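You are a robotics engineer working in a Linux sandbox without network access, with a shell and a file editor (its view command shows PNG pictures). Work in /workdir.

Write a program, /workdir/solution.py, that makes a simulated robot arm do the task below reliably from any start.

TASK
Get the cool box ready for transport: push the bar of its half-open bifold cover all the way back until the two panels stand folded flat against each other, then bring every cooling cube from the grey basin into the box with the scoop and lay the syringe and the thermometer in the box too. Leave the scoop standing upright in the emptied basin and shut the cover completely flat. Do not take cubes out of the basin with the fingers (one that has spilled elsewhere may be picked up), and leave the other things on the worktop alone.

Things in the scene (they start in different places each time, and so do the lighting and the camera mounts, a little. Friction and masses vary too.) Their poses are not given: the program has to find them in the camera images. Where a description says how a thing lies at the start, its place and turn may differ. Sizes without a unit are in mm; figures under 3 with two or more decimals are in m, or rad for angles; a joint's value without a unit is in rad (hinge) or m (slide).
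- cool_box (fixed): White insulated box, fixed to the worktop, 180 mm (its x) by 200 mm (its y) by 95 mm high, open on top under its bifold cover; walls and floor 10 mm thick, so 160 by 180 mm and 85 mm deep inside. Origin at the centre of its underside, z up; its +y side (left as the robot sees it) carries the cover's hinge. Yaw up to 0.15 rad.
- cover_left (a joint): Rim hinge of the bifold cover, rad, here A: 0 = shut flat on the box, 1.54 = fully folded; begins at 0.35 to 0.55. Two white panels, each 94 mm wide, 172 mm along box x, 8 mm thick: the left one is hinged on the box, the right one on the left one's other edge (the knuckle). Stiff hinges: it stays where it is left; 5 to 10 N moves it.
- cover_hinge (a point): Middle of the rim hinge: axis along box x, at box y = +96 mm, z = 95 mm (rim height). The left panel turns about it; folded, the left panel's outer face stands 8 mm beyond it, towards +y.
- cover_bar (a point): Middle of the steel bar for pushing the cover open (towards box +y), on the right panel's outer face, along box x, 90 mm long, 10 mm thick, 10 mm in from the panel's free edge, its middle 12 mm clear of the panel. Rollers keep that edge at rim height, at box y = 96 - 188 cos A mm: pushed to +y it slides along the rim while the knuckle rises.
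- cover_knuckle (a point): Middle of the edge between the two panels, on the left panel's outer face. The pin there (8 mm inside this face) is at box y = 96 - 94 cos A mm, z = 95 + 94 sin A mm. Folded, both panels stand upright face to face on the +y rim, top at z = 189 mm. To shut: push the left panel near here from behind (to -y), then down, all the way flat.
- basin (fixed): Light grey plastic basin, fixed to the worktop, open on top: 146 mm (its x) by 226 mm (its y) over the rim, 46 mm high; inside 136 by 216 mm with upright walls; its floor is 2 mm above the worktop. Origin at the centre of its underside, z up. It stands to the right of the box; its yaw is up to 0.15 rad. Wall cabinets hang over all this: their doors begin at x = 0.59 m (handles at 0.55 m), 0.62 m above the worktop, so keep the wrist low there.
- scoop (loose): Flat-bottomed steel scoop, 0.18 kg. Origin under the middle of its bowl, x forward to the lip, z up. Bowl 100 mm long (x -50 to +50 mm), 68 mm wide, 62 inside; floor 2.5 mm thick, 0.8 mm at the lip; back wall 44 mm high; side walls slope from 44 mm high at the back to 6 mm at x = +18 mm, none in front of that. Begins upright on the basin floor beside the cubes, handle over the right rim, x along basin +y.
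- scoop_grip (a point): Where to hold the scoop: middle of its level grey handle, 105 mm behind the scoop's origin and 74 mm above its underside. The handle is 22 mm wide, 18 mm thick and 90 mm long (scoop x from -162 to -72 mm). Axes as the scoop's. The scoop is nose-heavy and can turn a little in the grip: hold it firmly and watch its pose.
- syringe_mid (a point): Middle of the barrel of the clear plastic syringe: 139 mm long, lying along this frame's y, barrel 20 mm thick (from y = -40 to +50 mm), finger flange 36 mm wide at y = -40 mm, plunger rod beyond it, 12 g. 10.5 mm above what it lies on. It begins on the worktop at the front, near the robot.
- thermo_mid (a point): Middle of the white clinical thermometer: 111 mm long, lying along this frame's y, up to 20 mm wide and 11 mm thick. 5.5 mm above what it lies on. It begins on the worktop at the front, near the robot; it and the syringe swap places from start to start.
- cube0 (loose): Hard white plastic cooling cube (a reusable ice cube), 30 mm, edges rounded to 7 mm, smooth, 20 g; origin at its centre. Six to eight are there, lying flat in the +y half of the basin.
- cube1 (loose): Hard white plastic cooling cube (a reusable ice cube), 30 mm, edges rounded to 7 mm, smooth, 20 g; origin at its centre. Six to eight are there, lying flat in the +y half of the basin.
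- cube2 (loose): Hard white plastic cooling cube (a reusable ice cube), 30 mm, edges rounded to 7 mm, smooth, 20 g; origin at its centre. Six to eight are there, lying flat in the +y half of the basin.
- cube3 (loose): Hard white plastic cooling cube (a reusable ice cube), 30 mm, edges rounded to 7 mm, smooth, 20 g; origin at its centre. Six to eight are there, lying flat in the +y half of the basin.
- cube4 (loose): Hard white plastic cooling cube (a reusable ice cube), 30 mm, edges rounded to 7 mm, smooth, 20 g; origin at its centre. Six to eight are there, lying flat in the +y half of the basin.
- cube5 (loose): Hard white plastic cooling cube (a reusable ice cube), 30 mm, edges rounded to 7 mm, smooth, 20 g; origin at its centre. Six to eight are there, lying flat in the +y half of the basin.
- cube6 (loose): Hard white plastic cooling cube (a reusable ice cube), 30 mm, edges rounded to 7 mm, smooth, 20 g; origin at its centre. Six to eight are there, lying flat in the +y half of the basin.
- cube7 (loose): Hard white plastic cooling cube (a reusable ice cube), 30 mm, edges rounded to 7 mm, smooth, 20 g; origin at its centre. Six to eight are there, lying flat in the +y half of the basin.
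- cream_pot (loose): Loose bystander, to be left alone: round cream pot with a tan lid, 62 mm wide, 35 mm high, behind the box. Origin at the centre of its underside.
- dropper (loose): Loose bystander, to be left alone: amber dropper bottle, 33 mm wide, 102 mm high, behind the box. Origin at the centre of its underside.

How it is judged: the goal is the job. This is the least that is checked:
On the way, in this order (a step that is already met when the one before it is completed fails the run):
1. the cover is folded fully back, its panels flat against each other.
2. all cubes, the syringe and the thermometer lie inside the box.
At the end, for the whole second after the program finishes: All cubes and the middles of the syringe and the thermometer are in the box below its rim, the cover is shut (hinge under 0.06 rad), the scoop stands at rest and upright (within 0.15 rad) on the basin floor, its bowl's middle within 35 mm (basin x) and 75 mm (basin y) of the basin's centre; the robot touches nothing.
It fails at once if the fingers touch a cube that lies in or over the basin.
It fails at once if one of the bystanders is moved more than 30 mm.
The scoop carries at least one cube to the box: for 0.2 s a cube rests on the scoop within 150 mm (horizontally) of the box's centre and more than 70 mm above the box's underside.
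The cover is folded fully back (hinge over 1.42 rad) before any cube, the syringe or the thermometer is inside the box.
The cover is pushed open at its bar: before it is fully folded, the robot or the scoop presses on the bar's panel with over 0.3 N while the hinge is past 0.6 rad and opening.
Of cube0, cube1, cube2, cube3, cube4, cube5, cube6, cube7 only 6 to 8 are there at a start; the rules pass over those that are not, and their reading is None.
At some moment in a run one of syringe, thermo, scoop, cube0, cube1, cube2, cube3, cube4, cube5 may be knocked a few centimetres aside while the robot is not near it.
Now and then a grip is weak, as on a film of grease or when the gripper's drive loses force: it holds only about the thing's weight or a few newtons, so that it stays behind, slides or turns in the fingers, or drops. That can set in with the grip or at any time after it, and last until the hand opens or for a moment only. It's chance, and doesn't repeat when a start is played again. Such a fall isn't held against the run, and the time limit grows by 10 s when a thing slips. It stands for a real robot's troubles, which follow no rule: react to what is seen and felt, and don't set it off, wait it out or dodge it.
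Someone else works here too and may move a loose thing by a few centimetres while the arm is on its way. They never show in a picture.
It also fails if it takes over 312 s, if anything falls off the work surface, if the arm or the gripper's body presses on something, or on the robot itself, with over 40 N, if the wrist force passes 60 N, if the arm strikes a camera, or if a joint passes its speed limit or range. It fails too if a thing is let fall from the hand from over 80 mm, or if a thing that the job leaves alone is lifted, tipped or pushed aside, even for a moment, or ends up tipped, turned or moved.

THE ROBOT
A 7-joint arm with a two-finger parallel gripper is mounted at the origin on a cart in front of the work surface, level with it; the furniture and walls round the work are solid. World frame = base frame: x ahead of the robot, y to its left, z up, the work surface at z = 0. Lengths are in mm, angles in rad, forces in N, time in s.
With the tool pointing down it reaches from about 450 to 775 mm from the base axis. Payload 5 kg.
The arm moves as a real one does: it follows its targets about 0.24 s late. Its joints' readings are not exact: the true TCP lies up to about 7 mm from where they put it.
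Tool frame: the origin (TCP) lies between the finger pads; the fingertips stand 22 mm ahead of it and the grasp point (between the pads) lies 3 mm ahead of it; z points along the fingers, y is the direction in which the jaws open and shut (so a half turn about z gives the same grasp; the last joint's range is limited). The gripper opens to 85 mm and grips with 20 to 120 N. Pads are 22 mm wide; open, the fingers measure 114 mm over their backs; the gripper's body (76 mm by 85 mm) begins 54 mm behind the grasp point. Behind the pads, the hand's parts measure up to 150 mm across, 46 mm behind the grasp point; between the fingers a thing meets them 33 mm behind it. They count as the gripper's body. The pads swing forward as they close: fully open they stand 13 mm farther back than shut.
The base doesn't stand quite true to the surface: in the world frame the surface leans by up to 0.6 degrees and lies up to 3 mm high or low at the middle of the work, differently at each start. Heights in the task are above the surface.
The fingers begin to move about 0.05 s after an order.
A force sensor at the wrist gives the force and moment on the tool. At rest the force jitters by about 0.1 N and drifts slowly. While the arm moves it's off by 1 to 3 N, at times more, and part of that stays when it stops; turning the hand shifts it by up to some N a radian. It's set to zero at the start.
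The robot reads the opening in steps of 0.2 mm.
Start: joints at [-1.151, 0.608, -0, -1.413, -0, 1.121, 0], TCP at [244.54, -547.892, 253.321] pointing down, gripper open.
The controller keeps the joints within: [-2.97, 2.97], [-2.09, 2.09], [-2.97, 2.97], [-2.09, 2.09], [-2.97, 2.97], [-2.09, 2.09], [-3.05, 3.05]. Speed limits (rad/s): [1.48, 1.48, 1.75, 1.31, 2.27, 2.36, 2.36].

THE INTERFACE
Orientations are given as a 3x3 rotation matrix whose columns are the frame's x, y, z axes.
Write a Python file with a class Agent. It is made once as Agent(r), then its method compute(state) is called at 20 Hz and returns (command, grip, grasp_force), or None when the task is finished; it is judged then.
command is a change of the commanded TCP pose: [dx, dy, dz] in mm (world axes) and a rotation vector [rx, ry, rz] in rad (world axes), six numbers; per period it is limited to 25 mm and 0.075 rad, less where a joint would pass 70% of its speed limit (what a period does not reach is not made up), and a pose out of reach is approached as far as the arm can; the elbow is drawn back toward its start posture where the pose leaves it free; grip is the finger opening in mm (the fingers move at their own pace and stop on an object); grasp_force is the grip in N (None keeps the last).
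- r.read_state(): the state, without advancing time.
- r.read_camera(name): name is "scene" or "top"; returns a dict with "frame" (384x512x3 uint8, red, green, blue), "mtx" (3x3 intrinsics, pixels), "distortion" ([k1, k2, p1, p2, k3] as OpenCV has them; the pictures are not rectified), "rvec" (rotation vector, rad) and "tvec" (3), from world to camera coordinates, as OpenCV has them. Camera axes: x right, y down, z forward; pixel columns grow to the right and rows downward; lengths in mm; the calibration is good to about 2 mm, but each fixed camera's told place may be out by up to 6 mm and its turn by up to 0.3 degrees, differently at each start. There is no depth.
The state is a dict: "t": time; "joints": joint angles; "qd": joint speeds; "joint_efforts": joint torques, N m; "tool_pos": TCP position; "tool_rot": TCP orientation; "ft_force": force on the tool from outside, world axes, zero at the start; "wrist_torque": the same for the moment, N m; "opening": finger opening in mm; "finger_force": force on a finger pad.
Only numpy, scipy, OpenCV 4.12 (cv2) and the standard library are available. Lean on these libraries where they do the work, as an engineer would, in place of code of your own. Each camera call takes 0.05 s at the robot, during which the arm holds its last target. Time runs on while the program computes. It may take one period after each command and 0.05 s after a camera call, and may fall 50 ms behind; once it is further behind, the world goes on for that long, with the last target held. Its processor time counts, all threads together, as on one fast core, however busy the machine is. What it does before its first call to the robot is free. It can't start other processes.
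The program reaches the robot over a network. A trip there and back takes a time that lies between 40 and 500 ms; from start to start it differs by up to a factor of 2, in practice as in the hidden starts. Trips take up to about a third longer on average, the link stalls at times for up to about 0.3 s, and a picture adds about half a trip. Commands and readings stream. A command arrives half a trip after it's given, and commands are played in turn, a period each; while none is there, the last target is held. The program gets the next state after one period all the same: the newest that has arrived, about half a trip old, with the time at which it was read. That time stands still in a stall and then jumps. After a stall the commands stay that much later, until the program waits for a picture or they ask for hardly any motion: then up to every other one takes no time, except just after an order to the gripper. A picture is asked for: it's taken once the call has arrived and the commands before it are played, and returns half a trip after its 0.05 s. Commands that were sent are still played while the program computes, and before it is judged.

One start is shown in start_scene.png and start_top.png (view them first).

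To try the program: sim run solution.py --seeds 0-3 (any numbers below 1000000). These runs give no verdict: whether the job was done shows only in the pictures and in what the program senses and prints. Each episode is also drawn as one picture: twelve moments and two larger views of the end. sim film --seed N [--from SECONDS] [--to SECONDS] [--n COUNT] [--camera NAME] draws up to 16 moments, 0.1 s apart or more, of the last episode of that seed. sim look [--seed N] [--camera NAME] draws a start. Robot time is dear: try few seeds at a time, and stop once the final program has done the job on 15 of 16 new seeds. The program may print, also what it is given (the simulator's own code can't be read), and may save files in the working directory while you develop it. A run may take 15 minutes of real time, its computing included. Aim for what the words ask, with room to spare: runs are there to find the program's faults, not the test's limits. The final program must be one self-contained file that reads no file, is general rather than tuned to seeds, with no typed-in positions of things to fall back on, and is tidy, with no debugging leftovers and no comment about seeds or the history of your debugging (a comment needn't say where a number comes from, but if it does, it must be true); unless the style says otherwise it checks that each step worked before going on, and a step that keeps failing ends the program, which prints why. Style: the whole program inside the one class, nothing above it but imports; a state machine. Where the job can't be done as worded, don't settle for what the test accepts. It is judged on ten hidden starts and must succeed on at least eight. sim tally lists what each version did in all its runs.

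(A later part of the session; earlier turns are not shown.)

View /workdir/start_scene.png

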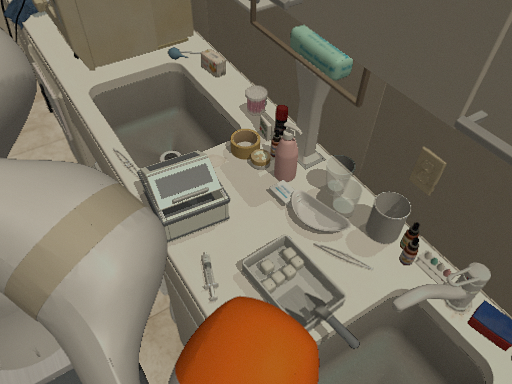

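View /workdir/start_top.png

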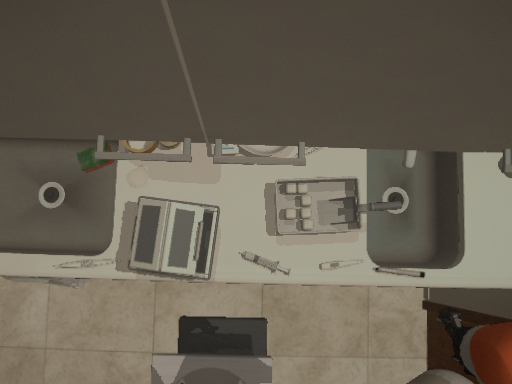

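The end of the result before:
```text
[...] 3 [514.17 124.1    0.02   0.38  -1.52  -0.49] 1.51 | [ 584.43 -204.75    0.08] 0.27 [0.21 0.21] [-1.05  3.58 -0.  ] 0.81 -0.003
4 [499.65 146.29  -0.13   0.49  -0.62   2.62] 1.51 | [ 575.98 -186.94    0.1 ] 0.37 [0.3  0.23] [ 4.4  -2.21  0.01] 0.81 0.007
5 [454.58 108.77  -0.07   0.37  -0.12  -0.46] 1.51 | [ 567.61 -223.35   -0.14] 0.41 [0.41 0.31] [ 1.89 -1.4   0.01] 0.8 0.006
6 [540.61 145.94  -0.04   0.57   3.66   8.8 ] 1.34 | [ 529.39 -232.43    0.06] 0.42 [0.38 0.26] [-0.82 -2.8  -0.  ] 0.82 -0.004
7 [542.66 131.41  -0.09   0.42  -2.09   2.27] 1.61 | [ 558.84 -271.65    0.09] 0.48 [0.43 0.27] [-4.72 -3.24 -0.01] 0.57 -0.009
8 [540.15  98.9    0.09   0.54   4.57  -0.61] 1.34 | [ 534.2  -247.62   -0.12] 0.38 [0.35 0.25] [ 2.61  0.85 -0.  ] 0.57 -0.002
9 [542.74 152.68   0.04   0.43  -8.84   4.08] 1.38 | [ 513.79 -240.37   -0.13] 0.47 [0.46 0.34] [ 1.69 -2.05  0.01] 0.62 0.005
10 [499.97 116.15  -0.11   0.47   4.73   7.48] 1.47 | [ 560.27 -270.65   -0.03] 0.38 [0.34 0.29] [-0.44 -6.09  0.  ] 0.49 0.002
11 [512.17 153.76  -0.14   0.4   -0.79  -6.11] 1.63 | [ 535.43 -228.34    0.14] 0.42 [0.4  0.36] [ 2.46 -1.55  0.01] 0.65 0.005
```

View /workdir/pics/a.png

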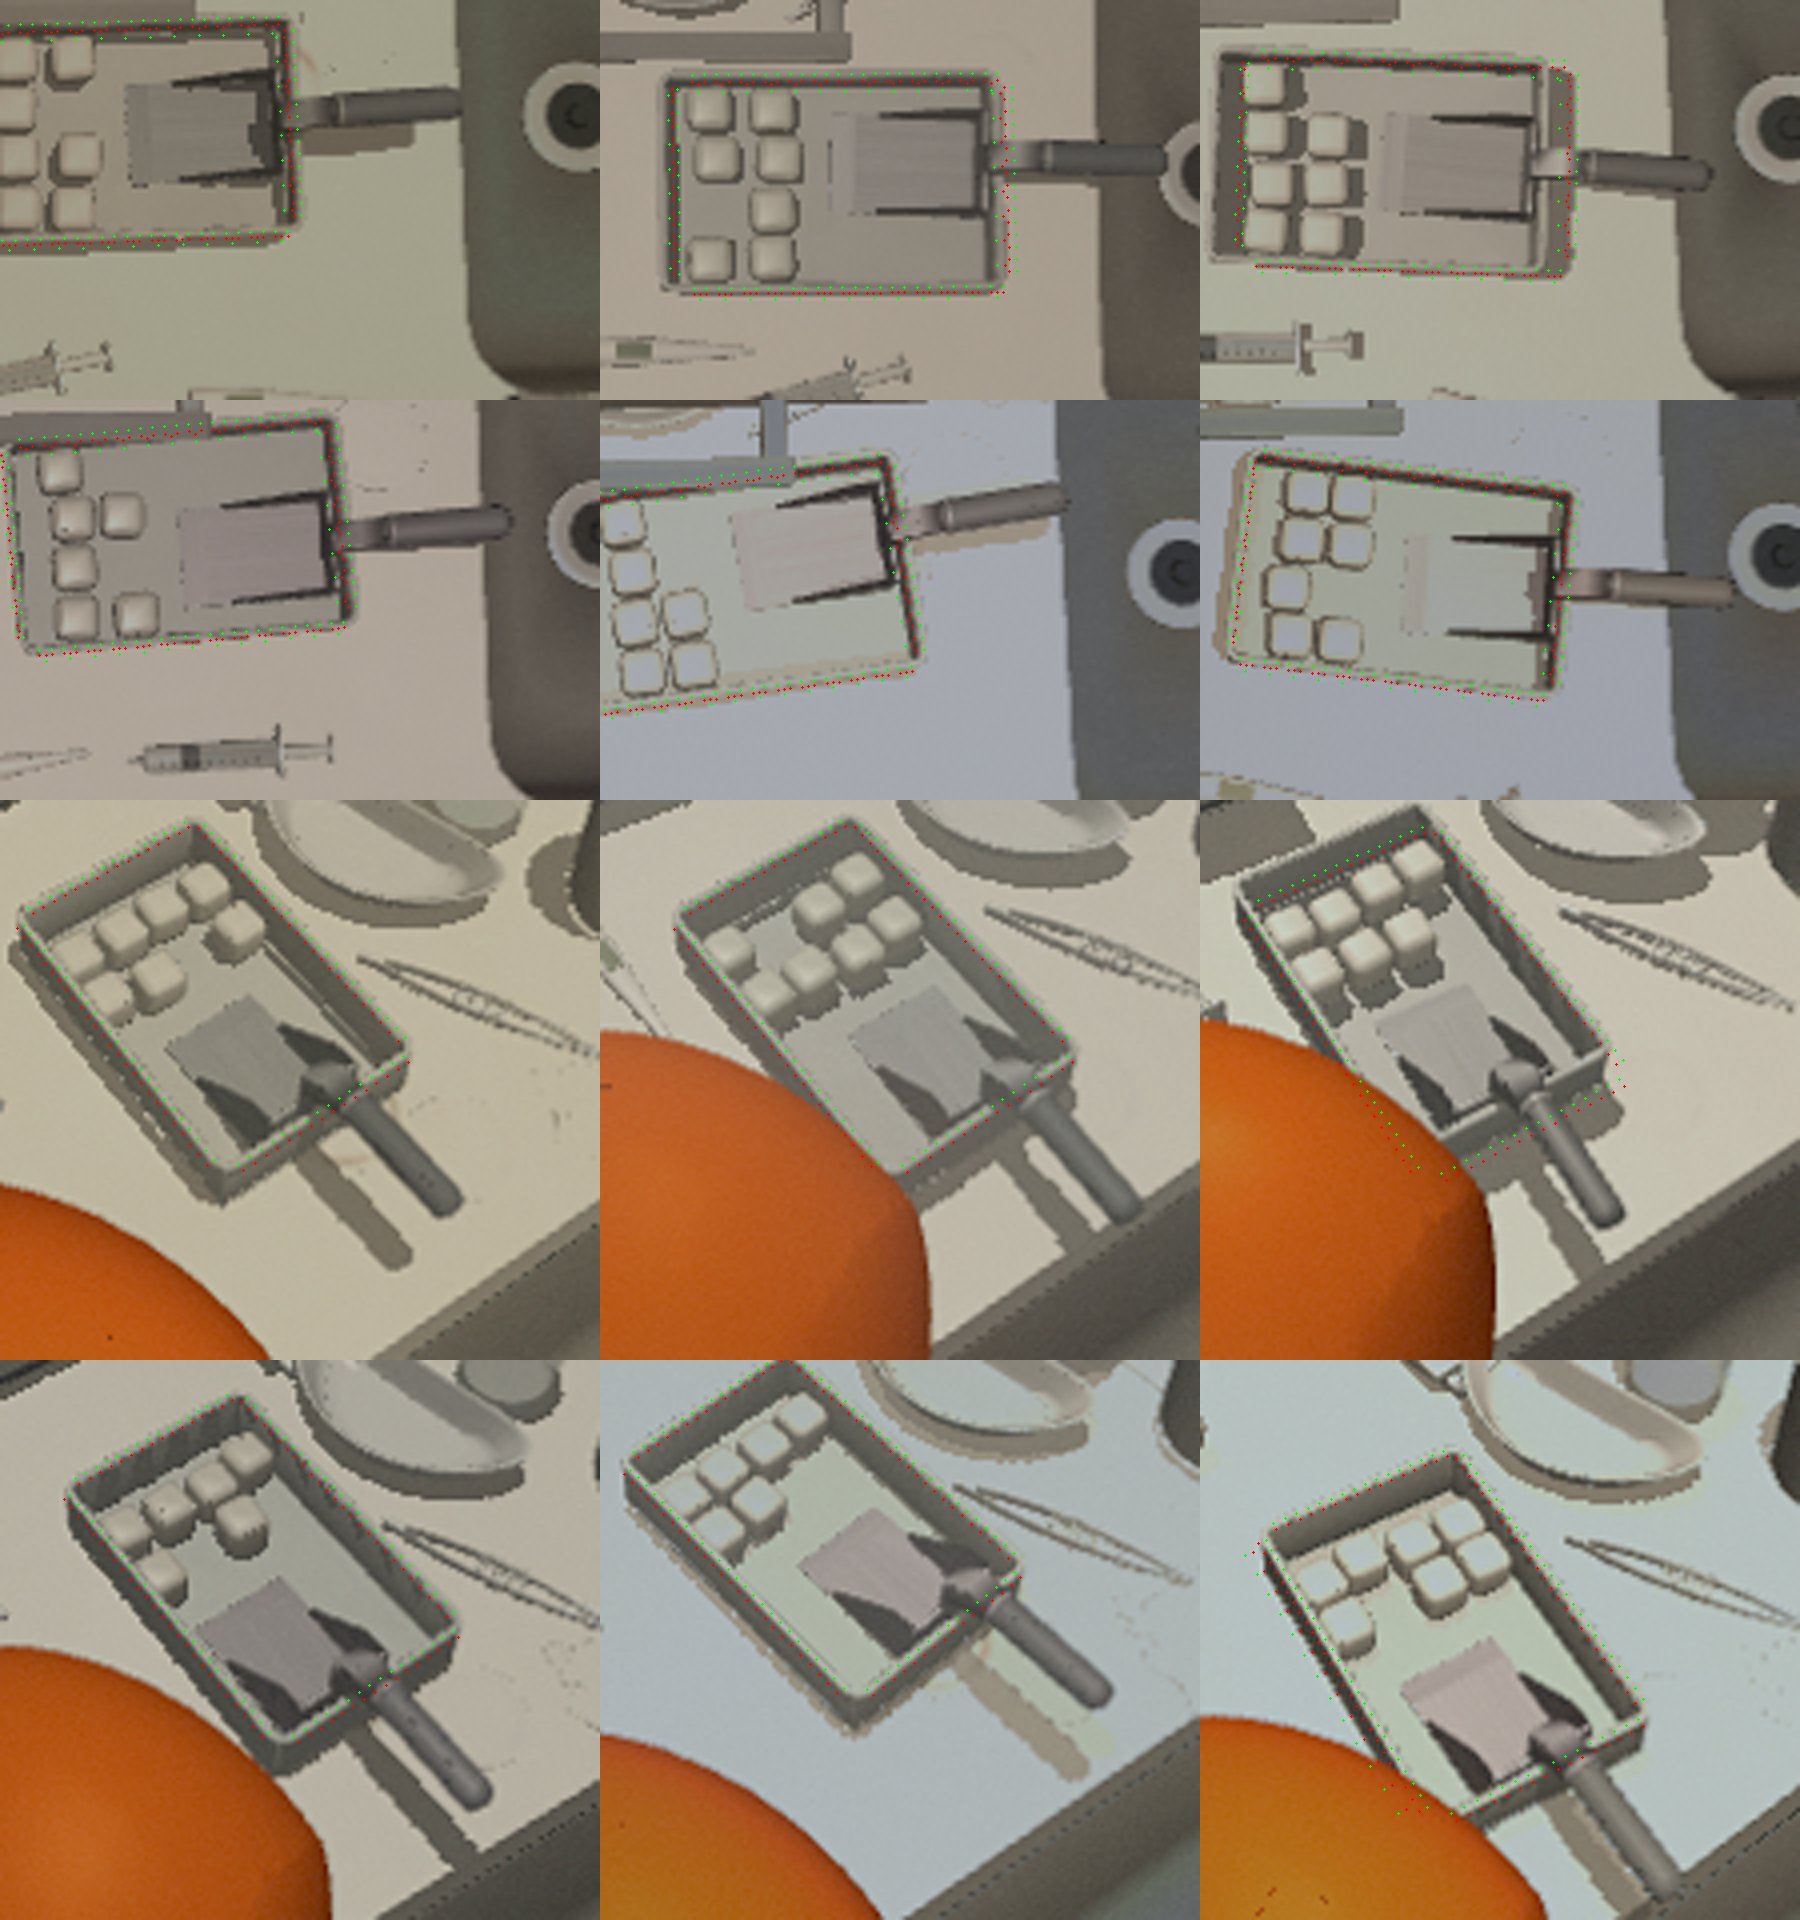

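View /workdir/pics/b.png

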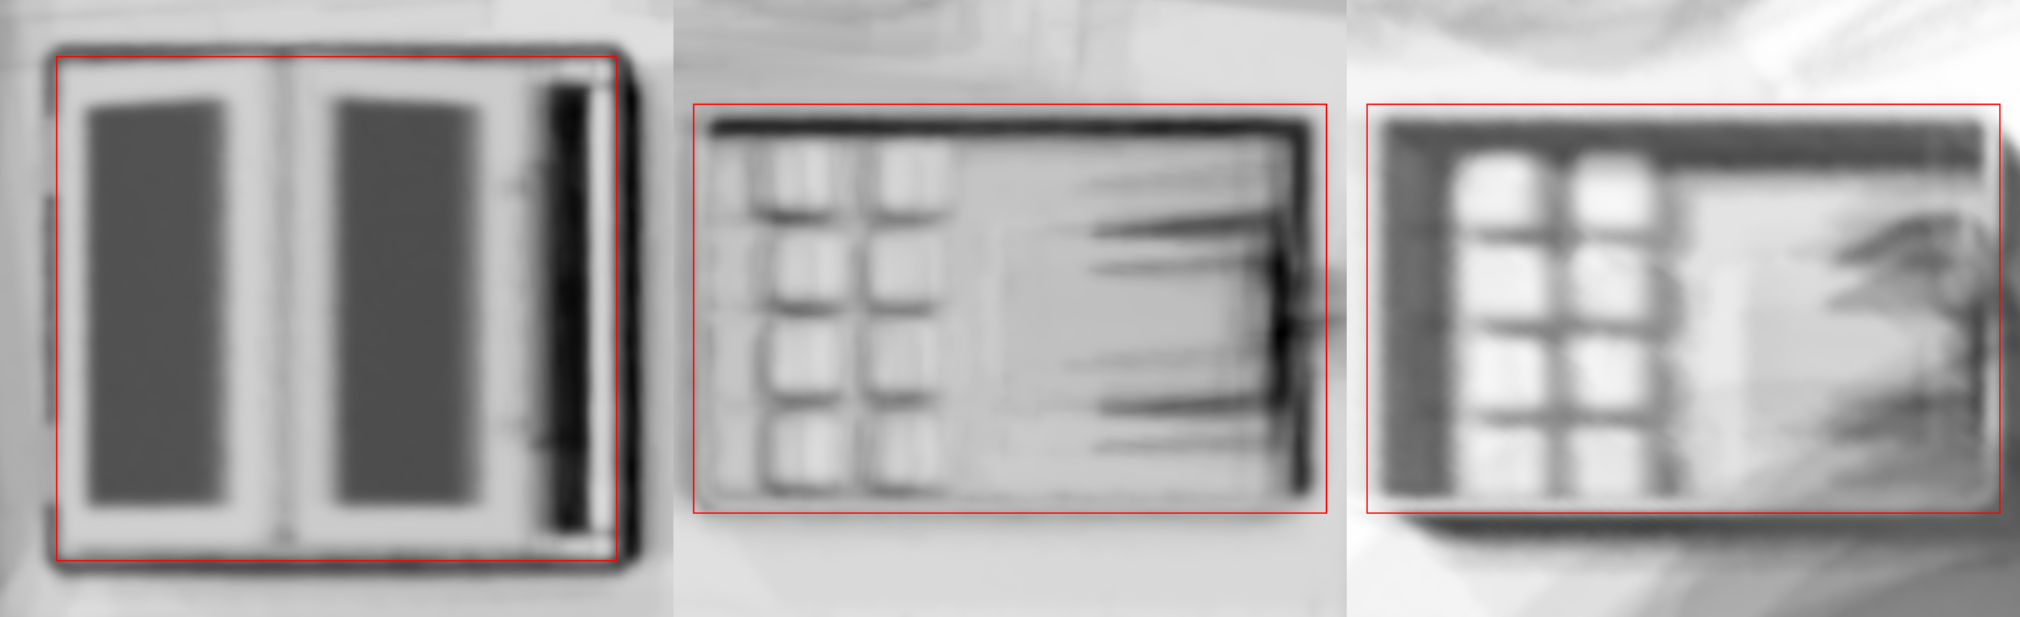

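```bash
cd /workdir; mkdir -p log; cat > p_head.py <<'E'
import cv2
import numpy as np
from scipy.spatial.transform import Rotation


class Agent:
    """Packs the cool box: a state machine whose states are generators, one command per yield.

    Poses are in the "work" frame: the world as the top camera sees it, with z = 0 on the worktop.
    Touching the box and the basin gives the offset from there to the arm's own readings.
    The hand's frame is like the scoop's: x ahead, y along the jaws, z up the fingers. It is set by a
    heading and a pitch (positive: nose down).
    """

    DT = 0.05
    FLIP = np.diag([-1.0, 1.0, -1.0])
    TIP = np.array([0.0, 0.0, -22.0])
    GRIP = np.array([-105.0, 0.0, 74.0])
    LIP = np.array([50.0, 0.0, 0.0])

    class Failure(Exception):
        """A step has failed for good."""

    def __init__(self, r):
        cv2.setNumThreads(1)
        self.r = r
        self.now = None
        self.state, self.task = "survey", None
        self.opening, self.squeeze = 85.0, 40.0
        self.target, self.heading, self.pitch = None, 0.0, 0.0
        self.box = self.basin = None
        self.bias = np.zeros((2, 3))
        self.scene_shift = np.zeros((2, 3))
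        self.rng = np.random.default_rng(0)

    def compute(self, state):
        self.now = state
        if self.target is None:
            ahead = -state["tool_rot"][:, 0]
            self.target = np.array(state["tool_pos"], float)
            self.heading = np.arctan2(ahead[1], ahead[0]) % (2 * np.pi)
        while self.state != "done":
            if self.task is None:
                self.say(self.state)
                self.task = getattr(self, self.state)()
            try:
                return next(self.task), self.opening, self.squeeze
            except StopIteration as end:
                self.state, self.task = end.value, None
            except self.Failure as why:
                self.say(f"giving up in {self.state}: {why}")
                self.state = "done"
        return None

    def say(self, text):
        print(f"{self.now['t']:6.1f} s  {text}")

E
cat > p_motion.py <<'E'
    # ---------------------------------------------------------------- frames

    @staticmethod
    def turn(heading, pitch=0.0):
        return Rotation.from_euler("ZY", [heading, pitch]).as_matrix()

    def at(self, frame, x, y, z):
        """A point of an upright frame (x, y, yaw) in the work frame."""
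        return self.turn(frame[2]) @ [x, y, z] + [frame[0], frame[1], 0.0]

    def within(self, frame, point):
        """The inverse of at()."""
        return (np.asarray(point) - [frame[0], frame[1], 0.0]) @ self.turn(frame[2])

    def blend(self, pair, points):
        """Interpolates between a value at the box and one at the basin."""
        if self.basin is None:
            return pair[0]
        share = np.clip((points[..., 1:2] - self.box[1]) / (self.basin[1] - self.box[1]), 0, 1)
        return pair[0] + share * (pair[1] - pair[0])

    def aimed(self, point):
        """Where a point of the hand is commanded to be."""
        return self.target - self.blend(self.bias, self.target) + self.turn(self.heading, self.pitch) @ point

    def sensed(self, point):
        """Where a point of the hand is, by the newest reading."""
        tcp = self.now["tool_pos"]
        return tcp - self.blend(self.bias, tcp) + self.now["tool_rot"] @ self.FLIP @ point

    # ---------------------------------------------------------------- motion

    def command(self, point, place, heading, pitch):
        """The command that puts a point of the hand at a place."""
        turn = self.turn(heading, pitch)
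        tcp = place - turn @ point
        tcp = tcp + self.blend(self.bias, tcp)
        spin = Rotation.from_matrix(turn @ self.turn(self.heading, self.pitch).T).as_rotvec()
        step = np.r_[tcp - self.target, spin]
        self.target, self.heading, self.pitch = tcp, heading, pitch
        return step

    def wait(self, seconds):
        for _ in range(round(seconds / self.DT)):
            yield np.zeros(6)

    def settle(self):
        """Waits until the arm stands at its target."""
        for count in range(40):
            yield np.zeros(6)
            gap = np.linalg.norm(self.now["tool_pos"] - self.target)
            if count >= 3 and np.abs(self.now["qd"]).max() < 0.012 and (gap < 1.0 or count > 16):
                return

    def feel(self, seconds=0.25):
        """The mean force and moment over a moment at rest."""
        readings = []
        for step in self.wait(seconds):
            yield step
            readings.append(np.r_[self.now["ft_force"], self.now["wrist_torque"]])
        return np.mean(readings, axis=0)

    def move(self, point, *stops, speed=220.0, spin=0.9, until=None):
        """Leads a point of the hand through stops (place, heading, pitch); None keeps an angle.

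        Returns False if until() cut the move short.
        """
        poses = [np.r_[self.aimed(point), self.heading, self.pitch]]
        for place, heading, pitch in stops:
            last = poses[-1]
            poses.append(np.r_[place, last[3] if heading is None else heading, last[4] if pitch is None else pitch])
        poses = np.array(poses)
        legs = np.diff(poses, axis=0)
        spans = np.max([np.linalg.norm(legs[:, :3], axis=1) / speed, np.abs(legs[:, 3]) / spin,
                        np.abs(legs[:, 4]) / (0.45 * spin)], axis=0)
        knots = np.r_[0.0, np.cumsum(spans + 1e-6)]
        times = np.arange(self.DT, knots[-1] + self.DT, self.DT)
        path = np.column_stack([np.interp(times, knots, column) for column in poses.T])
        ease = 5 if speed > 60 else 1
        path = np.vstack([[poses[0]] * ease, path, [poses[-1]] * (ease - 1)])
        for i in range(1, len(path) - ease + 1):
            pose = path[i:i + ease].mean(axis=0)
            yield self.command(point, pose[:3], pose[3], pose[4])
            if until is not None and until():
                return False
            if np.linalg.norm(self.now["ft_force"]) > 45:
                raise self.Failure("the hand ran into something")
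        return True

    def touch(self, point, direction, reach, force=4.0, speed=12.0, back=3.0):
        """Feels its way along a direction; returns where the point met something, or None."""
        yield from self.settle()
        rest = (yield from self.feel(0.15))[:3]
        goal = self.aimed(point) + reach * direction
        if (yield from self.move(point, (goal, None, None), speed=speed,
                                 until=lambda: (rest - self.now["ft_force"]) @ direction > force)):
            return None
        met = self.sensed(point)
        yield self.command(point, met - back * direction, self.heading, self.pitch)
        return met

E
cat > p_vision.py <<'E'
    # ---------------------------------------------------------------- pictures

    def picture(self, name):
        shot = self.r.read_camera(name)
        light = np.log(shot["frame"].astype(np.float32).mean(axis=2) + 10)
        turn = cv2.Rodrigues(np.asarray(shot["rvec"], float))[0]
        return {"name": name, "frame": shot["frame"], "turn": turn, "tvec": np.ravel(shot["tvec"]),
                "mtx": shot["mtx"], "distortion": shot["distortion"], "eye": -turn.T @ np.ravel(shot["tvec"]),
                "fine": cv2.GaussianBlur(light, (0, 0), 0.6), "coarse": cv2.GaussianBlur(light, (0, 0), 1.3)}

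    def sample(self, view, points, layer="fine"):
        """A picture's values at a grid of work points (cv2.projectPoints is too slow for so many)."""
        if view["name"] == "scene":
            points = points + self.blend(self.scene_shift, points)
        seen = points.astype(np.float32) @ view["turn"].T.astype(np.float32) + view["tvec"].astype(np.float32)
        x, y = seen[..., 0] / seen[..., 2], seen[..., 1] / seen[..., 2]
        k1, k2, p1, p2, k3 = map(float, view["distortion"])
        (fx, _, cx), (_, fy, cy), _ = view["mtx"].tolist()
        r2 = x * x + y * y
        radial = 1 + r2 * (k1 + r2 * (k2 + r2 * k3))
        u = x * radial + 2 * p1 * x * y + p2 * (r2 + 2 * x * x)
        v = y * radial + 2 * p2 * x * y + p1 * (r2 + 2 * y * y)
        return cv2.remap(view[layer], u * fx + cx, v * fy + cy, cv2.INTER_LINEAR, borderMode=cv2.BORDER_REPLICATE)

    def contrast(self, view, pairs, layer="fine"):
        """For each pose, how well its pairs of points (light, dark, light, ...) match a picture: -1 to 1."""
        values = self.sample(view, pairs, layer)
        return np.tanh((values[:, 0::2] - values[:, 1::2]) / 0.3).mean(axis=1)

    @staticmethod
    def grid(*axes):
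        return np.stack(np.meshgrid(*axes, indexing="ij"), axis=-1).reshape(-1, len(axes))

    @staticmethod
    def placed(model, poses):
        """A model's points at each of many upright poses (x, y, yaw)."""
        poses, model = poses.astype(np.float32), model.astype(np.float32)
        c, s = np.cos(poses[:, 2:3]), np.sin(poses[:, 2:3])
        x, y, z = np.moveaxis(model, -1, 0)
        return np.stack([poses[:, :1] + c * x - s * y, poses[:, 1:2] + s * x + c * y, z + 0 * c], axis=-1)

    @staticmethod
    def border(start, end, to_light, count):
        """Pairs of points across a straight border between light and dark."""
        line = np.linspace(start, end, count)
        return np.stack([line + to_light, line - to_light], axis=1).reshape(-1, 3)

    @staticmethod
    def scan(score, poses):
        return np.concatenate([score(poses[i:i + 2000]) for i in range(0, len(poses), 2000)])

    def refine(self, score, pose, spread, rounds=10, count=120):
        """Climbs a score by the cross-entropy method; returns the pose and its score."""
        pose, spread = np.array(pose, float), np.array(spread, float)
        for _ in range(rounds):
            poses = pose + spread * self.rng.standard_normal((count, len(pose)))
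            best = poses[np.argsort(-score(poses))[:count // 8]]
            spread = 0.3 * spread + 0.7 * np.sqrt(((best - pose) ** 2).mean(axis=0))
            pose = best.mean(axis=0)
        return pose, float(score(pose[None])[0])

    # ---------------------------------------------------------------- box and basin

    def cover_model(self, angle, gap=2.5, count=12):
        """The borders of the dark windows on the two panels, and the inner edge of the right rim."""
        c, s = np.cos(angle), np.sin(angle)
        across, hinge = np.array([1.0, 0, 0]), np.array([0, 96.0, 95.0])
        up, down = np.array([0, -c, s]), np.array([0, -c, -s])
        parts = [self.border((-75, -90, 95), (75, -90, 95), np.array([0, -gap, 0]), count)]
        for root, along, near, far in ((hinge + [0, 8 * s, 8 * c], up, 15.0, 75.0),
                                       (hinge + 94 * up + [0, -8 * s, 8 * c], down, 15.5, 67.2)):
            for sign, depth in ((-1, near), (1, far)):
                middle = root + depth * along
                parts.append(self.border(middle - 60 * across, middle + 60 * across, sign * gap * along, count))
                side = root + sign * 71 * across
                parts.append(self.border(side + (near + 6) * along, side + (far - 6) * along,
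                                         sign * gap * across, count // 2))
        return np.vstack(parts)

    def cover_points(self, angles):
        """cover_model() for many angles at once."""
        basis = lambda a: np.stack([np.ones_like(a), np.cos(a), np.sin(a)], axis=-1)
        known = np.array([0.0, 0.8, 1.6])
        weights = basis(angles) @ np.linalg.inv(basis(known))
        return np.tensordot(weights, np.array([self.cover_model(a) for a in known]), 1)

    def find_box(self, top, scene):
        """Returns the box's pose, the cover's angle and the scene camera's offset from the top camera."""
        poses = self.grid(np.arange(380, 720, 6.0), np.arange(-100, 400, 6.0), np.arange(-0.15, 0.16, 0.05))
        model = self.cover_model(0.45, gap=5, count=5)
        rough = poses[self.scan(lambda q: self.contrast(top, self.placed(model, q), "coarse"), poses).argmax()]

        def score(q):
            points = self.placed(self.cover_points(q[:, 3]), q)
            return (self.contrast(top, points) + self.contrast(scene, points + (q[:, 4:] * [1, 1, 0])[:, None])) / 2

        fit, quality = max((self.refine(score, [*rough, 0.45, 0, 0, 0], [4, 4, 0.03, 0.05, 7, 7, 0], 15)
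                            for _ in range(2)), key=lambda result: result[1])
        if quality < 0.45:
            raise self.Failure("the cool box is not to be seen")
        return fit[:3], fit[3], fit[4:]

E
cat > p_states.py <<'E'
    # ---------------------------------------------------------------- states

    def survey(self):
        yield from self.wait(self.DT)
        self.box, self.cover, self.scene_shift[:] = self.find_box(self.picture("top"), self.picture("scene"))
        print(self.box, self.cover)
        return "feel_box"

    def feel_box(self):
        """Touches the right wall and its rim with the shut fingers."""
        axes, heading = self.turn(self.box[2]), self.box[2] + np.pi / 2
        self.opening = 0.0
        yield from self.move(self.TIP, (self.at(self.box, 40, -150, 150), heading, 0.0),
                             (self.at(self.box, 40, -133, 72), None, None))
        met = yield from self.touch(self.TIP, axes[:, 1], 45, back=6)
        if met is None:
            raise self.Failure("the box's right wall is not where it was seen")
        self.bias += axes[:, 1] * (self.within(self.box, met)[1] + 111)
        yield from self.move(self.TIP, (self.at(self.box, 40, -118, 110), None, None),
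                             (self.at(self.box, 40, -105, 110), None, None), speed=100)
        met = yield from self.touch(self.TIP, -axes[:, 2], 30, back=6)
        if met is None:
            raise self.Failure("the box's rim is not where it was seen")
        self.bias[:, 2] += met[2] - 95
        print(self.bias)
        return "open_cover"

    def bar(self, angle):
        """Box y and z of the cover's bar."""
        c, s = np.cos(angle), np.sin(angle)
        return 96 - 178 * c - 20 * s, 95 + 10 * s + 20 * c

    def open_cover(self):
        """Pushes the bar with the side of the shut fingers, leaning back to keep the hand off the panels."""
        side = np.array([11.0, 0, -12.0])

        def push(angle, short=0.0):
            y, z = self.bar(angle)
            lean = np.interp(angle, [0.6, 1.3], [0, 0.42])
            return self.at(self.box, 0, y - 5 * np.cos(lean) - short, z - 5 * np.sin(lean)), None, -lean

        along = self.turn(self.box[2])[:, 1]
        yield from self.move(side, push(self.cover, 12), speed=100)
        yield from self.settle()
        rest = (yield from self.feel())[:3]
        hard = lambda: (rest - self.now["ft_force"]) @ along > 30
        yield from self.move(side, push(self.cover + 0.05), speed=15, until=hard)
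        yield from self.move(side, *map(push, np.linspace(self.cover + 0.1, 1.48, 12)), speed=45, until=hard)
        yield from self.move(side, push(1.54, -8), speed=8, until=lambda: (rest - self.now["ft_force"]) @ along > 14)
        print('end',self.within(self.box,self.sensed(side)),self.within(self.box,push(1.54)[0]))
        yield from self.move(side, push(1.54, 60), speed=150)
        return "feel_front"

    def feel_front(self):
        axes = self.turn(self.box[2])
        yield from self.move(self.TIP, (self.at(self.box, 20, -30, 105), self.box[2]+np.pi, 0.0),(self.at(self.box, 45, -30, 75), None,None))
        met = yield from self.touch(self.TIP, axes[:, 0], 45, back=6)
        self.bias += axes[:, 0] * (self.within(self.box, met)[0] - 69)
        print(self.bias)
        yield from self.move(self.TIP, (self.at(self.box, 30, -30, 80), None,None),(self.at(self.box, 0, 0, 190), self.box[2]+np.pi/2, 0.0))
        yield from self.settle()
        self.picture('top');self.picture('scene')
        yield from self.move(self.TIP, (self.at(self.box, 0, -400, 190), None,None))
        yield from self.settle()
        self.picture('top');self.picture('scene')
        return "done"
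E
cat > wrap.py <<'E'


import pickle as _pk, os as _os, time as _tm
_Base = Agent
class _R:
    def __init__(s, r, a): s.r, s.a = r, a
    def read_state(s): return s.r.read_state()
    def read_camera(s, n):
        d = s.r.read_camera(n); a = s.a
        a._pics.append(dict(d, name=n, t=a.now['t'], state=a.state, now=a.now)); return d
class Agent(_Base):
    def __init__(s, r):
        s._log, s._pics, s._n = [], [], 0
        s._id = '%d_%d' % (_tm.time(), _os.getpid()); print('log', s._id)
        np.set_printoptions(suppress=True, precision=2)
        super().__init__(_R(r, s))
    def _dump(s):
        _pk.dump(dict(log=s._log, pics=s._pics, box=s.box, basin=s.basin, bias=s.bias, shift=s.scene_shift), open('/workdir/log/%s.pkl' % s._id, 'wb'))
    def compute(s, st):
        try: out = super().compute(st)
        except Exception: s._dump(); raise
        s._log.append(np.r_[st['t'], st['tool_pos'], st['ft_force'], st['wrist_torque'], st['opening'], st['finger_force'], s.target, s.heading, s.pitch, st['joints'], st['qd'], st['tool_rot'].ravel()])
        s._n += 1
        if out is None or s._n % 100 == 0: s._dump()
        return out
E
cat > mk.sh <<'E'
cat p_head.py p_states.py p_motion.py p_vision.py | sed -e :a -e '/^\n*$/{$d;N;ba' -e '}' > solution.py; cat solution.py wrap.py > dev.py
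E
cat > plot.py <<'E'
import sys,pickle,glob,numpy as np,cv2
def get(k): return pickle.load(open(sorted(glob.glob('log/*%s*.pkl'%k))[-1],'rb'))
if __name__=='__main__':
    L=np.array(get(sys.argv[1])['log']); a,b=float(sys.argv[2]),float(sys.argv[3]); L=L[(L[:,0]>=a)&(L[:,0]<=b)]
    W,H=1700,230; out=[]
    for name,Y in (('F',L[:,4:7]),('T',L[:,7:10]),('pos-mean',L[:,1:4]-L[:,1:4].mean(0)),('target-pos',np.clip(L[:,12:15]-L[:,1:4],-10,10)),('open,ff,pitch*100',np.c_[L[:,10:12],L[:,16]*100])):
        im=np.full((H,W,3),255,np.uint8); lo,hi=Y.min(),Y.max()+1e-6
        fx=lambda t:60+(t-a)/(b-a)*(W-70); fy=lambda y:H-15-(y-lo)/(hi-lo)*(H-30)
        for y in np.linspace(lo,hi,5): cv2.line(im,(60,int(fy(y))),(W,int(fy(y))),(220,)*3); cv2.putText(im,'%.2f'%y,(0,int(fy(y))),0,.4,(0,0,0))
        for t in np.arange(np.ceil(a),b,max(1,round((b-a)/30))): cv2.line(im,(int(fx(t)),0),(int(fx(t)),H),(220,)*3); cv2.putText(im,'%d'%t,(int(fx(t)),H-2),0,.4,(0,0,0))
        for k,c in enumerate(((0,0,255),(0,160,0),(255,0,0))): cv2.polylines(im,[np.c_[fx(L[:,0]),fy(Y[:,k])].astype(np.int32)],0,c,1,cv2.LINE_AA)
        cv2.putText(im,name,(70,12),0,.5,(0,0,0)); out.append(im)
    cv2.imwrite('pics/plot.png',np.vstack(out))
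E
sh mk.sh; time sim run dev.py --seeds 0; ls pics; python3 plot.py _ 0 40
```

View /workdir/pics/plot.png

```text
seed 0: stopped at 4.74 s: the program stopped with an error, or used up its computing time (4.74 s, 0.08 s of it while the program computed)
  peaks (forces smoothed over 0.04 s; joint_speed as a share of its limit): {'wrist_N': 1.66, 'joint_speed': 0.31}
  printed:
    Traceback (most recent call last):
      File "/workdir/dev.py", line 345, in compute
        try: out = super().compute(st)
                   ~~~~~~~~~~~~~~~^^^^
      File "/workdir/dev.py", line 47, in compute
        return next(self.task), self.opening, self.squeeze
               ~~~~^^^^^^^^^^^
      File "/workdir/dev.py", line 72, in feel_box
        met = yield from self.touch(self.TIP, axes[:, 1], 45, back=6)
              ^^^^^^^^^^^^^^^^^^^^^^^^^^^^^^^^^^^^^^^^^^^^^^^^^^^^^^^
      File "/workdir/dev.py", line 218, in touch
        if (yield from self.move(point, (goal, None, None), speed=speed,
            ^^^^^^^^^^^^^^^^^^^^^^^^^^^^^^^^^^^^^^^^^^^^^^^^^^^^^^^^^^^^
      File "/workdir/dev.py", line 203, in move
        path = np.vstack([[poses[0]] * ease, path, [poses[-1]] * (ease - 1)])
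    ValueError: all the input array dimensions except for the concatenation axis must match exactly, but along dimension 1, the array at index 0 has size 5 and the array at index 2 has size 0
    log 1799220229_1201
       0.0 s  survey
    [509.62 123.91  -0.15] 0.5299431358379716
       0.0 s  feel_box
seed 0 drawn, picture: /workdir/pics/film_13_0.png
1 run
a.png
b.png
film_13_0.png
z0_scene.png
z0_top.png
z1_scene.png
z1_top.png

real	0m57.472s
user	0m0.072s
sys	0m0.044s
```

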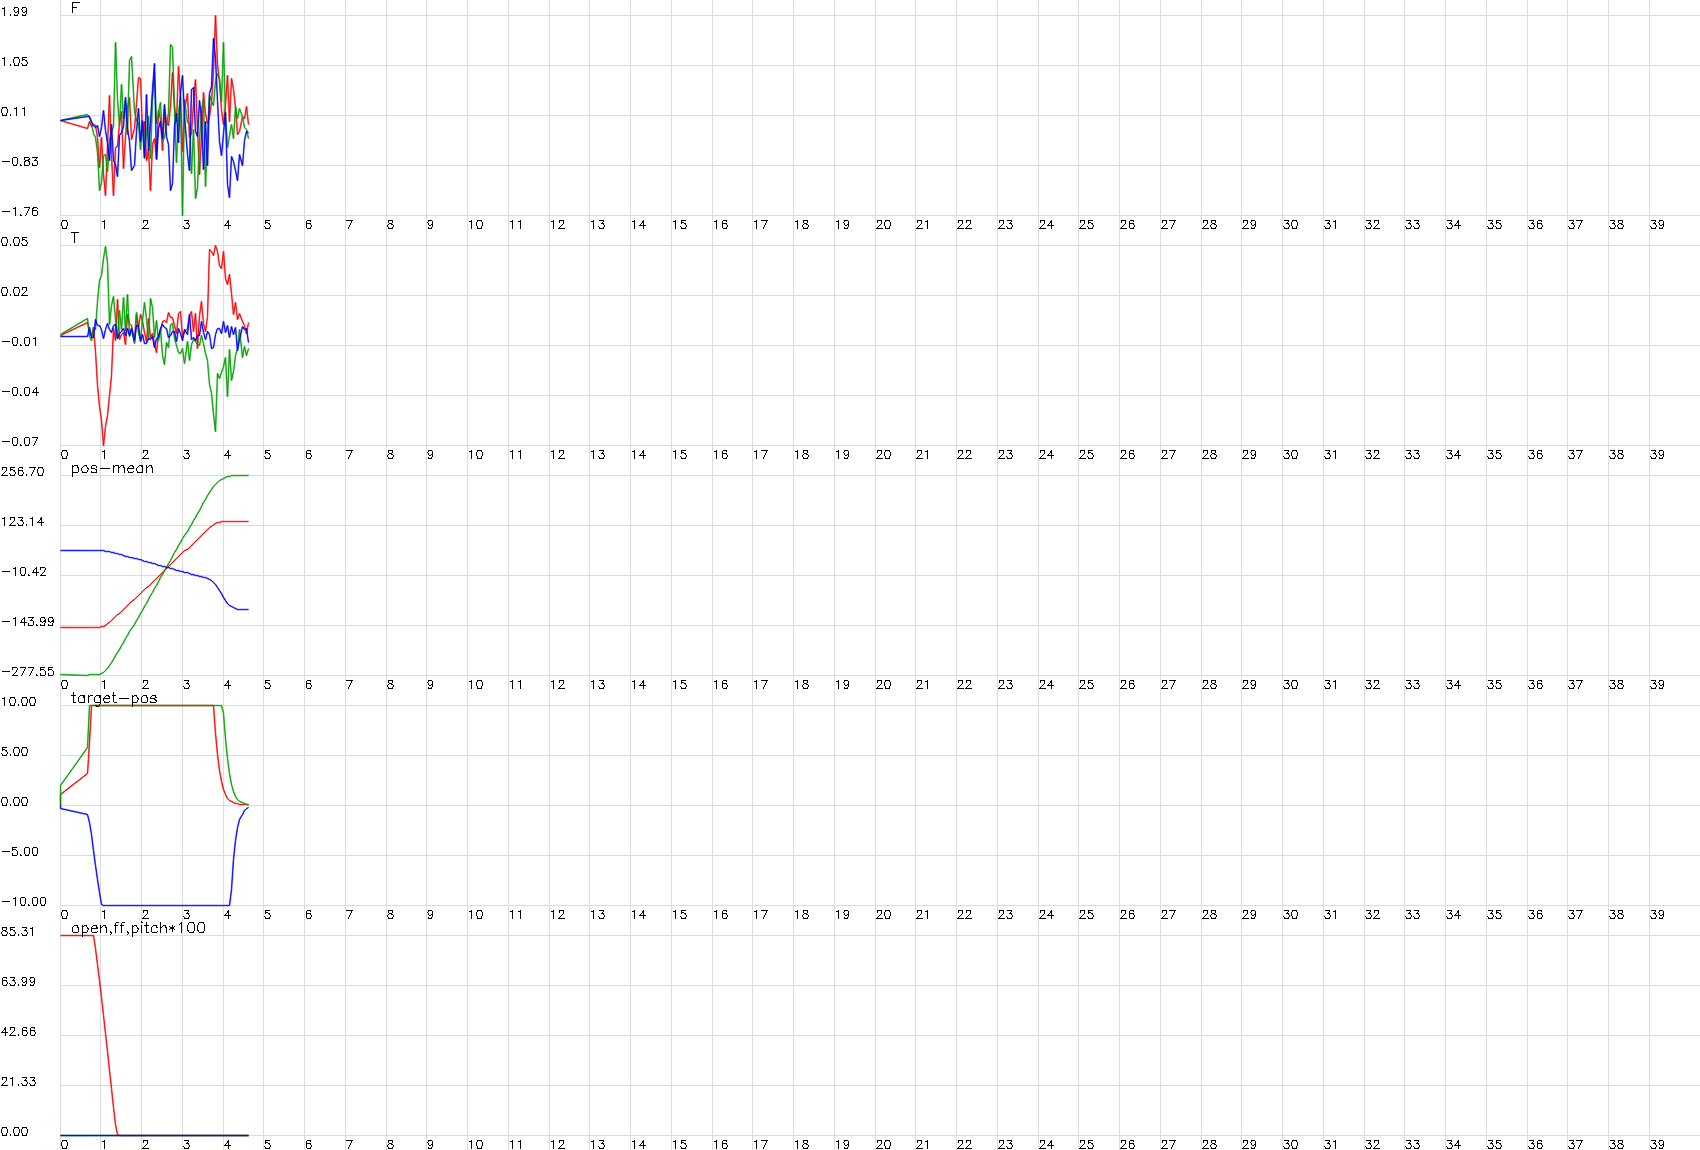

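```bash
cd /workdir; python3 - <<'E'
s=open('p_motion.py').read()
s=s.replace("np.vstack([[poses[0]] * ease, path, [poses[-1]] * (ease - 1)])","np.array([poses[0]] * ease + list(path) + [poses[-1]] * (ease - 1))")
open('p_motion.py','w').write(s)
E
sh mk.sh; time sim run dev.py --seeds 0;  python3 plot.py _ 3 30
```

View /workdir/pics/plot.png

```text
seed 0: stopped at 9.39 s: the force at the wrist passed 60 N (9.39 s, 0.12 s of it while the program computed)
  peaks (forces smoothed over 0.04 s; joint_speed as a share of its limit): {'wrist_N': 62.18, 'joint_speed': 0.31}
  printed:
    log 1799220296_1249
       0.0 s  survey
    [509.62 123.91  -0.15] 0.5299431358379716
       0.0 s  feel_box
    [[-0.46 -2.99  6.14]
     [-0.46 -2.99  6.14]]
       9.3 s  open_cover
seed 0 drawn, picture: /workdir/pics/film_14_0.png
1 run

real	0m38.851s
user	0m0.066s
sys	0m0.017s
```

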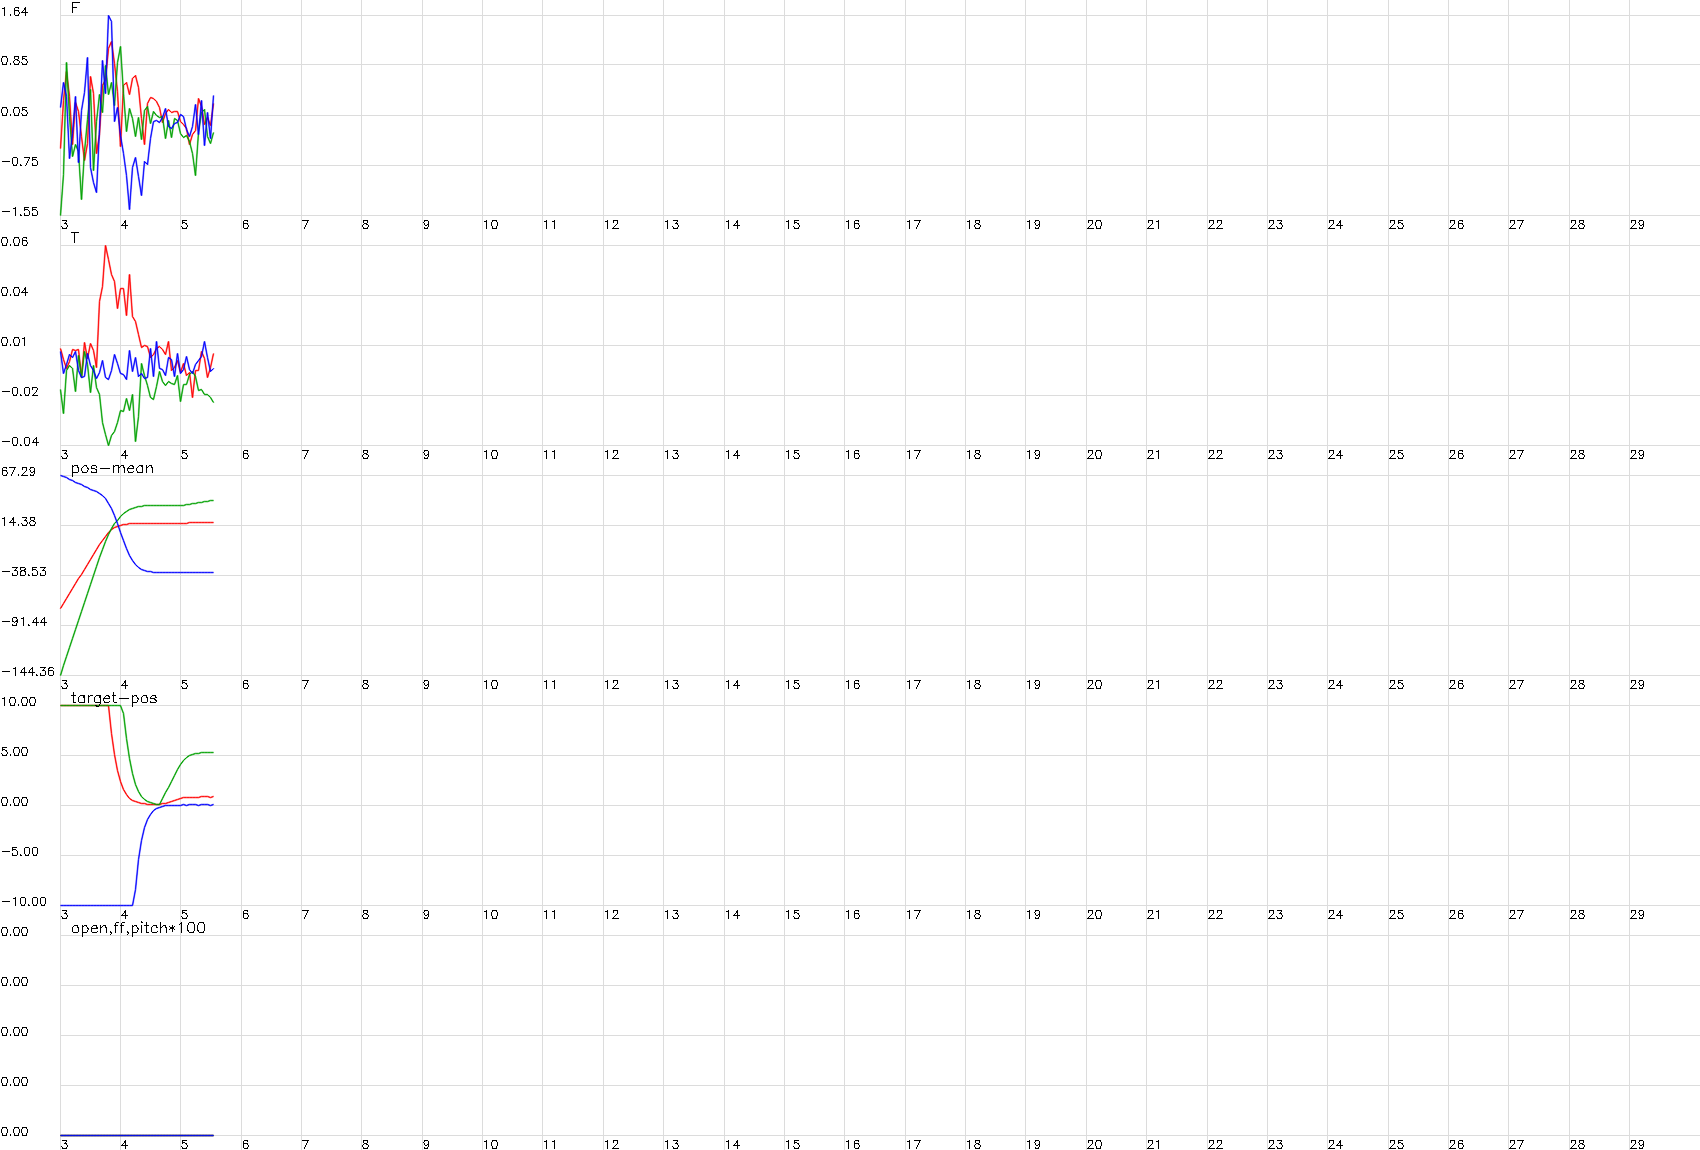

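```bash
cd /workdir; cat > wrap.py <<'E'


import pickle as _pk, os as _os, time as _tm
_Base = Agent
class _R:
    def __init__(s, r, a): s.r, s.a = r, a
    def read_state(s): return s.r.read_state()
    def read_camera(s, n):
        d = s.r.read_camera(n); a = s.a
        a._put('pic', dict(d, name=n, t=a.now['t'], state=a.state, now=a.now, box=a.box, basin=a.basin, bias=a.bias, shift=a.scene_shift, hold=getattr(a,'hold',None))); return d
class Agent(_Base):
    def __init__(s, r):
        s._id = '%d_%d' % (_tm.time() % 1e6, _os.getpid()); print('log', s._id)
        s._f = open('/workdir/log/%s.pkl' % s._id, 'wb')
        np.set_printoptions(suppress=True, precision=2)
        super().__init__(_R(r, s))
    def _put(s, k, v): _pk.dump((k, v), s._f); s._f.flush()
    def compute(s, st):
        out = super().compute(st)
        s._put('log', np.r_[st['t'], st['tool_pos'], st['ft_force'], st['wrist_torque'], st['opening'], st['finger_force'], s.target, s.heading, s.pitch, st['joints'], st['qd'], st['tool_rot'].ravel()])
        return out
E
rm log/*; python3 - <<'E'
s=open('plot.py').read()
s=s.replace("def get(k): return pickle.load(open(sorted(glob.glob('log/*%s*.pkl'%k))[-1],'rb'))","""def get(k):
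    f=open(sorted(glob.glob('log/*%s*.pkl'%k))[-1],'rb'); o={'log':[],'pic':[]}
    try:
        while 1: a,b=pickle.load(f); o[a].append(b)
    except Exception: return o""")
open('plot.py','w').write(s)
s=open('p_motion.py').read()
s=s.replace("force=4.0, speed=12.0","force=2.5, speed=4.5")
open('p_motion.py','w').write(s)
E
sed -i 's/speed=8, until/speed=5, until/' p_states.py
sh mk.sh; time sim run dev.py --seeds 0;  python3 plot.py _ 3 45
```

View /workdir/pics/plot.png

```text
seed 0: ran (42.66 s, 0.09 s of it while the program computed)
  peaks (forces smoothed over 0.04 s; joint_speed as a share of its limit): {'wrist_N': 32.32, 'joint_speed': 0.38}
  printed:
    log 220356_1294
       0.0 s  survey
    [509.62 123.91  -0.15] 0.5299431358379716
       0.0 s  feel_box
    [[-0.48 -3.15  6.45]
     [-0.48 -3.15  6.45]]
      13.1 s  open_cover
    end [  0.03  66.21 103.81] [  0.    65.96 103.57]
      21.8 s  feel_front
    [[-1.51 -3.    6.45]
     [-1.51 -3.    6.45]]
seed 0 drawn, picture: /workdir/pics/film_15_0.png
1 run

real	2m5.412s
user	0m0.071s
sys	0m0.024s
```

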